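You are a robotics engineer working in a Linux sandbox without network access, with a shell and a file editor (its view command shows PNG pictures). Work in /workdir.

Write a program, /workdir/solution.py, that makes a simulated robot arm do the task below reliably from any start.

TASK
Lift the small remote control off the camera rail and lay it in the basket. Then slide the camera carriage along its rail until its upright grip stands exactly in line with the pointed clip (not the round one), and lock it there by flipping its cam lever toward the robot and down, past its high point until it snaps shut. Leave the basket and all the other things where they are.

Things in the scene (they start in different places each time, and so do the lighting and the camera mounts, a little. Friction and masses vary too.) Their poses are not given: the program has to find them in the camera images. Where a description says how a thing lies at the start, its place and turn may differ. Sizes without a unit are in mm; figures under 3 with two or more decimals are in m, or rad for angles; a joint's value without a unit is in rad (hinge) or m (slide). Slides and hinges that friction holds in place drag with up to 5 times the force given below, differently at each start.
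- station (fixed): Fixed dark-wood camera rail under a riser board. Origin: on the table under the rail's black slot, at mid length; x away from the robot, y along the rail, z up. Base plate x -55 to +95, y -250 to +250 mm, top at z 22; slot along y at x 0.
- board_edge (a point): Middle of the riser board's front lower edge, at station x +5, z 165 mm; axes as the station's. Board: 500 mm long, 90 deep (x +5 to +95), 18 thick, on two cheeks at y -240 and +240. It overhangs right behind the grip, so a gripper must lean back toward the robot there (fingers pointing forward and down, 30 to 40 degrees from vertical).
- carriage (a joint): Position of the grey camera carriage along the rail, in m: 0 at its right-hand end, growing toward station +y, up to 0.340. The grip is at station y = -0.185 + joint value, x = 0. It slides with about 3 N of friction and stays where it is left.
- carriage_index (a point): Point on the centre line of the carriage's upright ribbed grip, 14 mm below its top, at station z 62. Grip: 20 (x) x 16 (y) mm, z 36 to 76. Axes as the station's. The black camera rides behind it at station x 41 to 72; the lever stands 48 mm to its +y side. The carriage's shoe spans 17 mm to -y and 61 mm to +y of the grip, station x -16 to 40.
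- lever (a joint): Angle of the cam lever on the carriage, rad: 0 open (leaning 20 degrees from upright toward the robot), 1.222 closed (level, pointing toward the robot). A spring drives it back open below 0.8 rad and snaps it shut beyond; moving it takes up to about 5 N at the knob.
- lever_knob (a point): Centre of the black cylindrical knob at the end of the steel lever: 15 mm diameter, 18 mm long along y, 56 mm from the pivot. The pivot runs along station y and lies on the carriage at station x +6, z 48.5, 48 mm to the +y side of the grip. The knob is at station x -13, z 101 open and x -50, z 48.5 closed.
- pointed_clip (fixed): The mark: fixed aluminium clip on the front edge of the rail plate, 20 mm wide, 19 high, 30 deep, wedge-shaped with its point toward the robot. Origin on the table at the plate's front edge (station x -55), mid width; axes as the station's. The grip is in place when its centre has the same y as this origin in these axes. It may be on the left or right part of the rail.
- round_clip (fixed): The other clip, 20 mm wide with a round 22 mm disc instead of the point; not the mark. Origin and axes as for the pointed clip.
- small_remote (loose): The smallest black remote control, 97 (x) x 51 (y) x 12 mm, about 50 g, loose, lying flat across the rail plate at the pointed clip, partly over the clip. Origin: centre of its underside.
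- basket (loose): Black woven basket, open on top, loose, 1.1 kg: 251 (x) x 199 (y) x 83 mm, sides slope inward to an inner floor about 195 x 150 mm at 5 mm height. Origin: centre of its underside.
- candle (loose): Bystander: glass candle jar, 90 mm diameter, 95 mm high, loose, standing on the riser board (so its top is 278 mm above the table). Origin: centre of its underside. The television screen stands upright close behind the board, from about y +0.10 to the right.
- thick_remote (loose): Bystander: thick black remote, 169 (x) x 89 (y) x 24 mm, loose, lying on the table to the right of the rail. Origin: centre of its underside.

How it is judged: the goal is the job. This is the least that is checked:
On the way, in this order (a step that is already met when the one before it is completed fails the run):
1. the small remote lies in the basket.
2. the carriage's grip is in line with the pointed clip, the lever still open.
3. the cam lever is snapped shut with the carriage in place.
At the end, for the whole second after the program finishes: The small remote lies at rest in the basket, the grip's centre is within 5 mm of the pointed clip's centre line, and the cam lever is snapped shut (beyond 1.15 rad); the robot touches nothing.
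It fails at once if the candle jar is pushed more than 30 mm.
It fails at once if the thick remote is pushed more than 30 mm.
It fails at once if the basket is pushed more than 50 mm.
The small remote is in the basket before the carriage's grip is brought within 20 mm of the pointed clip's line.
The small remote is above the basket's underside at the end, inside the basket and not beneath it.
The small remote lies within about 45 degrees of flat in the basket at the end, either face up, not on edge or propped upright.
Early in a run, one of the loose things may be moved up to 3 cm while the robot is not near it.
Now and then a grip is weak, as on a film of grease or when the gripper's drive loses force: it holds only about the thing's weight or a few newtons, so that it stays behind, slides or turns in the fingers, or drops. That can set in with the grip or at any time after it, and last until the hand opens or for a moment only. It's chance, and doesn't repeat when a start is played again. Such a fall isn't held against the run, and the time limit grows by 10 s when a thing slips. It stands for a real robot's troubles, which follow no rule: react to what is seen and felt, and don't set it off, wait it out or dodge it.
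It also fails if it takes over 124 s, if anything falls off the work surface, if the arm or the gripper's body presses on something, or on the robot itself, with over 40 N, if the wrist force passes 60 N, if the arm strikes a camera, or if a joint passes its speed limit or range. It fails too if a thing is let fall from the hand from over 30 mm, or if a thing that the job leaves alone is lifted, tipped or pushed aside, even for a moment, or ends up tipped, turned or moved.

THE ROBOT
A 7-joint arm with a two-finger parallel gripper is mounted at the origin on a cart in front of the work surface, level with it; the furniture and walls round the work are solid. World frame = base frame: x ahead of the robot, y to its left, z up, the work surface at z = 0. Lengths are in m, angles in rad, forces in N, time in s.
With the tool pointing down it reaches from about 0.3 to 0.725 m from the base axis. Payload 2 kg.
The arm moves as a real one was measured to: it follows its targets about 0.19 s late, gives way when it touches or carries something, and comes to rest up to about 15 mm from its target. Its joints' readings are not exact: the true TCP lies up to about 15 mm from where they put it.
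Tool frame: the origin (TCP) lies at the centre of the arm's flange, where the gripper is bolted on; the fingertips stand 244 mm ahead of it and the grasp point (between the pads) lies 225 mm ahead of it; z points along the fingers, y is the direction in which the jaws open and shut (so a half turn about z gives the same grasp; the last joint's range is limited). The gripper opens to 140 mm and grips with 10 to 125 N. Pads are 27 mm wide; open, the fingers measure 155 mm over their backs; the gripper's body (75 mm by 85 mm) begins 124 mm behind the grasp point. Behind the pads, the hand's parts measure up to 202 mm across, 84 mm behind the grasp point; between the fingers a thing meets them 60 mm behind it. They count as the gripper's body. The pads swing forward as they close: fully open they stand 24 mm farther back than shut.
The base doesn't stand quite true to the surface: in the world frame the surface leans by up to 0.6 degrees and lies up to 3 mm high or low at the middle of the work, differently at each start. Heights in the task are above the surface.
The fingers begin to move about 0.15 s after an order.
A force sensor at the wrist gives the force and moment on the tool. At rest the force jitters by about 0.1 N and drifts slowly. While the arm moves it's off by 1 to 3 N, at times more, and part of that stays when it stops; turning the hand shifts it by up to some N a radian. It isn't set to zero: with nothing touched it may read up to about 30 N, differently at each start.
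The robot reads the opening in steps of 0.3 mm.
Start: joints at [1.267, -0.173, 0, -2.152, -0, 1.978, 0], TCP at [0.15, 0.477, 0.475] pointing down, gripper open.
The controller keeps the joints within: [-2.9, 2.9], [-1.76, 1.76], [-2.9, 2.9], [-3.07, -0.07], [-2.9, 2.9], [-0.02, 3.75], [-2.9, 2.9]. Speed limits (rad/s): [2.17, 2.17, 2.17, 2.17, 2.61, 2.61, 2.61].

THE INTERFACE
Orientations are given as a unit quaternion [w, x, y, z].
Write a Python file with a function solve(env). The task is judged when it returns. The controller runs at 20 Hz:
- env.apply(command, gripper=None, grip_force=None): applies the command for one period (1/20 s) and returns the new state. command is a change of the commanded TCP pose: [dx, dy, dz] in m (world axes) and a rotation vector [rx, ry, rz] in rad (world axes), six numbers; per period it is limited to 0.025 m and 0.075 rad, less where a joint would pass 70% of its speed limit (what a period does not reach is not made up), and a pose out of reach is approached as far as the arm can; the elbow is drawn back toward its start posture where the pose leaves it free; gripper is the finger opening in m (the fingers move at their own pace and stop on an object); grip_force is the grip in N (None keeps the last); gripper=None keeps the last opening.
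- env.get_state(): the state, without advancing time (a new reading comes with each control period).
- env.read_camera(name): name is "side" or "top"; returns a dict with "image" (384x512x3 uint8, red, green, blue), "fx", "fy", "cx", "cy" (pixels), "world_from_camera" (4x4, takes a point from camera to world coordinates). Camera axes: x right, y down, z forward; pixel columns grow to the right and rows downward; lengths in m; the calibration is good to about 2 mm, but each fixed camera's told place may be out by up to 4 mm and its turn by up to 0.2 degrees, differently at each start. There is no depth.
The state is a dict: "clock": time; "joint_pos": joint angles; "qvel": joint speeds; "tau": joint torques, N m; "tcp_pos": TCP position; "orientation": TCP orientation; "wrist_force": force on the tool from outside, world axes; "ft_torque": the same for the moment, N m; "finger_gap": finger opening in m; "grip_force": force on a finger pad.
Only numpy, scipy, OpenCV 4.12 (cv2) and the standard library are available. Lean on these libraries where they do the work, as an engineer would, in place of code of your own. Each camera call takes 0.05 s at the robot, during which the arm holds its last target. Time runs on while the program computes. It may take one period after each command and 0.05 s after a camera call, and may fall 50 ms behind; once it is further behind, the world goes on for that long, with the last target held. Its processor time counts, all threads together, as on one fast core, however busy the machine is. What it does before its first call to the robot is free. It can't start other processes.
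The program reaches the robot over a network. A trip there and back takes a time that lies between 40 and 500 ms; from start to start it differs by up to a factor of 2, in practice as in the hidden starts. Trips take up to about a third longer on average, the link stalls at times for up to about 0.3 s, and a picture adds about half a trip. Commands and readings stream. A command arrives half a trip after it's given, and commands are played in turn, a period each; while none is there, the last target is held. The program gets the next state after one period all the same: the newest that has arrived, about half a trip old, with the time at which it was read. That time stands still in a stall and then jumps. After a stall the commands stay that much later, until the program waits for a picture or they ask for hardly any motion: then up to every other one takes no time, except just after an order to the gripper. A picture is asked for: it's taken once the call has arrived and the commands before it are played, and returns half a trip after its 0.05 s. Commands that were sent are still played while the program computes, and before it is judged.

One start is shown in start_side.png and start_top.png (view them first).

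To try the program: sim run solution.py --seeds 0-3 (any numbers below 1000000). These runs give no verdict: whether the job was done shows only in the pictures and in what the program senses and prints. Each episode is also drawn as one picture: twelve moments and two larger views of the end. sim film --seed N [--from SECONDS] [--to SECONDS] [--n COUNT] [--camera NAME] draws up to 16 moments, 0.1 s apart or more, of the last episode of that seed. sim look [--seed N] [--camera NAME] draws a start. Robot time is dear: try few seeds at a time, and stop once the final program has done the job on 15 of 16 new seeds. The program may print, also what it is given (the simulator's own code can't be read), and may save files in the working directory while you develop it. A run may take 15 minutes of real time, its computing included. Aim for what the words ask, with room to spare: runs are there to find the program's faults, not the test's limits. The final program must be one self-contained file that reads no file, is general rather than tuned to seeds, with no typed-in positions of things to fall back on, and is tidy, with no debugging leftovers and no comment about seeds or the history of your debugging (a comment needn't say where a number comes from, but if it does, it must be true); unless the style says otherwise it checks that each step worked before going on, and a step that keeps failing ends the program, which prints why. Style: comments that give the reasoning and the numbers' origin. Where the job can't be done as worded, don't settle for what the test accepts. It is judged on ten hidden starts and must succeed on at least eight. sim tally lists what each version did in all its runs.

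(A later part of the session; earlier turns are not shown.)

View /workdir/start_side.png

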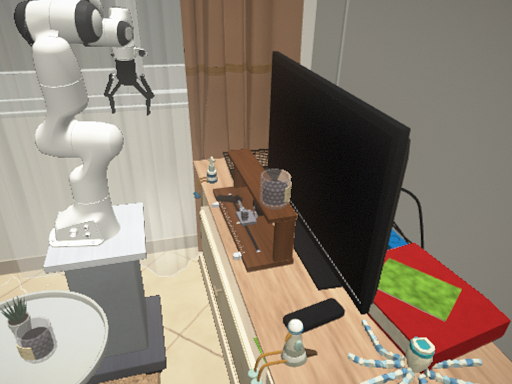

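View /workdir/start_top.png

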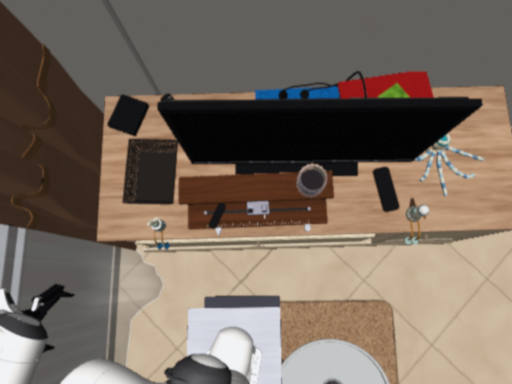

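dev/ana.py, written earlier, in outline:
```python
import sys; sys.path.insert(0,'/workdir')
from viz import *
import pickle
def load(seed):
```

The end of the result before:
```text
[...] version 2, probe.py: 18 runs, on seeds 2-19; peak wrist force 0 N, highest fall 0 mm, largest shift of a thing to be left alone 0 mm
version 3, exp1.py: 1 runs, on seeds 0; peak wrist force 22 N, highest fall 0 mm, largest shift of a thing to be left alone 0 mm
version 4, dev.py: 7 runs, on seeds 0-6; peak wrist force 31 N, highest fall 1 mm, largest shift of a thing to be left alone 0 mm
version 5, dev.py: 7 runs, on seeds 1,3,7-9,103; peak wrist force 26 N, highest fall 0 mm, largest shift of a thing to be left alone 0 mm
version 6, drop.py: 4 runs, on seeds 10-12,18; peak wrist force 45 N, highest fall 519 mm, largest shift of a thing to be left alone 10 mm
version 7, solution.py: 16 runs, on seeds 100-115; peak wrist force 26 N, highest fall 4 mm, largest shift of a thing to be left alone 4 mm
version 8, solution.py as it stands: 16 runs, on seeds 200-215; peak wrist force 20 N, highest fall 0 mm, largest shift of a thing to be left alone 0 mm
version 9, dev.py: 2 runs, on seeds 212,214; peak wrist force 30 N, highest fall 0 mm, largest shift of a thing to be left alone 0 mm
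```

```bash
cd /workdir/dev && cat viz.py held.py; python3 - <<'P'
from ana import *
L,I,top,side,W=load(212)
for k,(n,r,i) in enumerate(I):
    s=L[min(i,len(L)-1)][2];t,R=tip(s,W)
    print(k,n,'%.1f'%s['clock'],t*1e3,R.as_euler('ZYX',degrees=True),'%.1f'%(s['finger_gap']*1e3),s['joint_pos'].round(2))
print(top.pose.round(3),side.pose.round(3))
print(W.round(3))
P
```

```text
import sys; sys.path.insert(0,'/workdir')
from solution import *
def overlay(views,empty,tip,R,gap,shift,n=''):
    r=[]
    for v,e,b in zip(views,empty,(.9,.5)):
        s=FingerSighting(v,e,b,tip,R,gap);u0,v0=(s.uv-25).astype(int);k=8
        im=v.image.copy();im[~s.usable,2]=255
        im=cv2.resize((255*(im[v0:v0+50,u0:u0+50,::-1]/255)**.6).astype('u1'),None,fx=k,fy=k,interpolation=cv2.INTER_CUBIC)
        for f,h in zip(s.fingers,s.hulls): cv2.polylines(im,[((v.project(f+shift)[h]-(u0,v0)+.5)*k).astype('i4')],True,(0,255,0))
        cv2.putText(im,f'{n} {s.black:.0f}',(5,20),0,.7,(0,255,255),2);r.append(im)
    return np.hstack(r)
from ana import *
rows=[]
for seed in sys.argv[1:]:
    L,I,top,side,W=load(seed);r=[]
    for n,c,k in I:
        s=L[min(k,len(L)-1)][2]
        if n=='top' and .011<s['finger_gap']<.018 and len(r)<4:
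            y=tip(s,W)[0][1];im=View(c,top.pose).plan(np.arange(.06,-.08,-.0005),np.arange(y+.12,y-.08,-.0005),.033)[...,::-1].astype('u1').copy()
            for x in (.016,.026): cv2.line(im,(0,int((.06-x)*2000)),(400,int((.06-x)*2000)),(0,255,0))
            cv2.putText(im,f'{seed} '+' '.join('%.1f'%q for q in s['joint_pos']),(5,20),0,.55,(0,255,255),1);r.append(im[:280,:400])
    rows.append(np.hstack(r+[r[0]*0]*(4-len(r))))
cv2.imwrite('/tmp/m.png',np.vstack(rows))
0 top 1.0 [-305.   715.1  231.9] [  70.    -0.1 -180. ] 140.0 [ 1.3 -0.2 -0.  -2.1  0.   2.   0. ]
1 side 1.0 [-305.   715.1  231.9] [  70.    -0.1 -180. ] 140.0 [ 1.3 -0.2 -0.  -2.1  0.   2.   0. ]
2 top 8.0 [-30.4  27.9 151. ] [  -0.   -25.2 -179.8] 65.1 [ 0.1 -0.5 -0.6 -2.8 -0.1  2.7 -0.5]
3 side 8.0 [-30.4  27.9 151. ] [  -0.   -25.2 -179.8] 65.1 [ 0.1 -0.5 -0.6 -2.8 -0.1  2.7 -0.5]
4 top 20.0 [ -24.3 -171.4  140.2] [-16.3 -19.1 179.7] 26.9 [-0.8  0.   0.1 -2.3  0.3  2.6 -0.7]
5 top 37.6 [-138.7  361.5  219.2] [ -0.2 -12.5 179.7] 65.1 [ 0.5 -0.9 -0.1 -2.8 -0.2  2.1  0.5]
6 side 37.6 [-138.7  361.5  219.2] [ -0.2 -12.5 179.7] 65.1 [ 0.5 -0.9 -0.1 -2.8 -0.2  2.1  0.5]
7 top 42.6 [-22.2  11.9 159.5] [  -0.   -25.3 -179.7] 34.1 [ 0.  -0.4 -0.6 -2.7  0.1  2.7 -0.7]
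8 side 42.6 [-22.2  11.9 159.5] [  -0.   -25.3 -179.7] 34.1 [ 0.  -0.4 -0.6 -2.7  0.1  2.7 -0.7]
9 top 55.0 [  -3.2 -157.5   65.6] [   0.   -19.5 -177.9] 13.6 [-0.8  0.2  0.  -2.2  0.5  2.6 -1.2]
10 top 58.5 [  -3.4 -178.4   65.7] [   0.3  -19.4 -178.1] 13.6 [-0.9  0.3  0.1 -2.1  0.5  2.6 -1.2]
11 top 65.7 [-72.4  23.7 169.1] [  0.6 -18.6 179.7] 34.1 [-0.7 -0.5  0.1 -2.7  0.4  2.5 -0.9]
12 side 65.7 [-72.4  23.7 169.1] [  0.6 -18.6 179.7] 34.1 [-0.7 -0.5  0.1 -2.7  0.4  2.5 -0.9]
13 top 69.5 [ -33.8 -130.3  149.2] [  -0.   -25.2 -179.4] 34.1 [-0.7 -0.1 -0.1 -2.4  0.6  2.5 -1.3]
14 side 69.5 [ -33.8 -130.3  149.2] [  -0.   -25.2 -179.4] 34.1 [-0.7 -0.1 -0.1 -2.4  0.6  2.5 -1.3]
[[-0.  -1.   0.2 -0.2]
 [-1.   0.   0.   0.1]
 [-0.  -0.2 -1.   1.4]
 [ 0.   0.   0.   1. ]] [[ 0.9 -0.1  0.3 -0.4]
 [-0.3 -0.5  0.8 -1. ]
 [ 0.  -0.9 -0.5  0.8]
 [ 0.   0.   0.   1. ]]
[[ 1.   0.  -0.  -0.5]
 [-0.   1.   0.   0.2]
 [ 0.   0.   1.  -0. ]
 [ 0.   0.   0.   1. ]]
```

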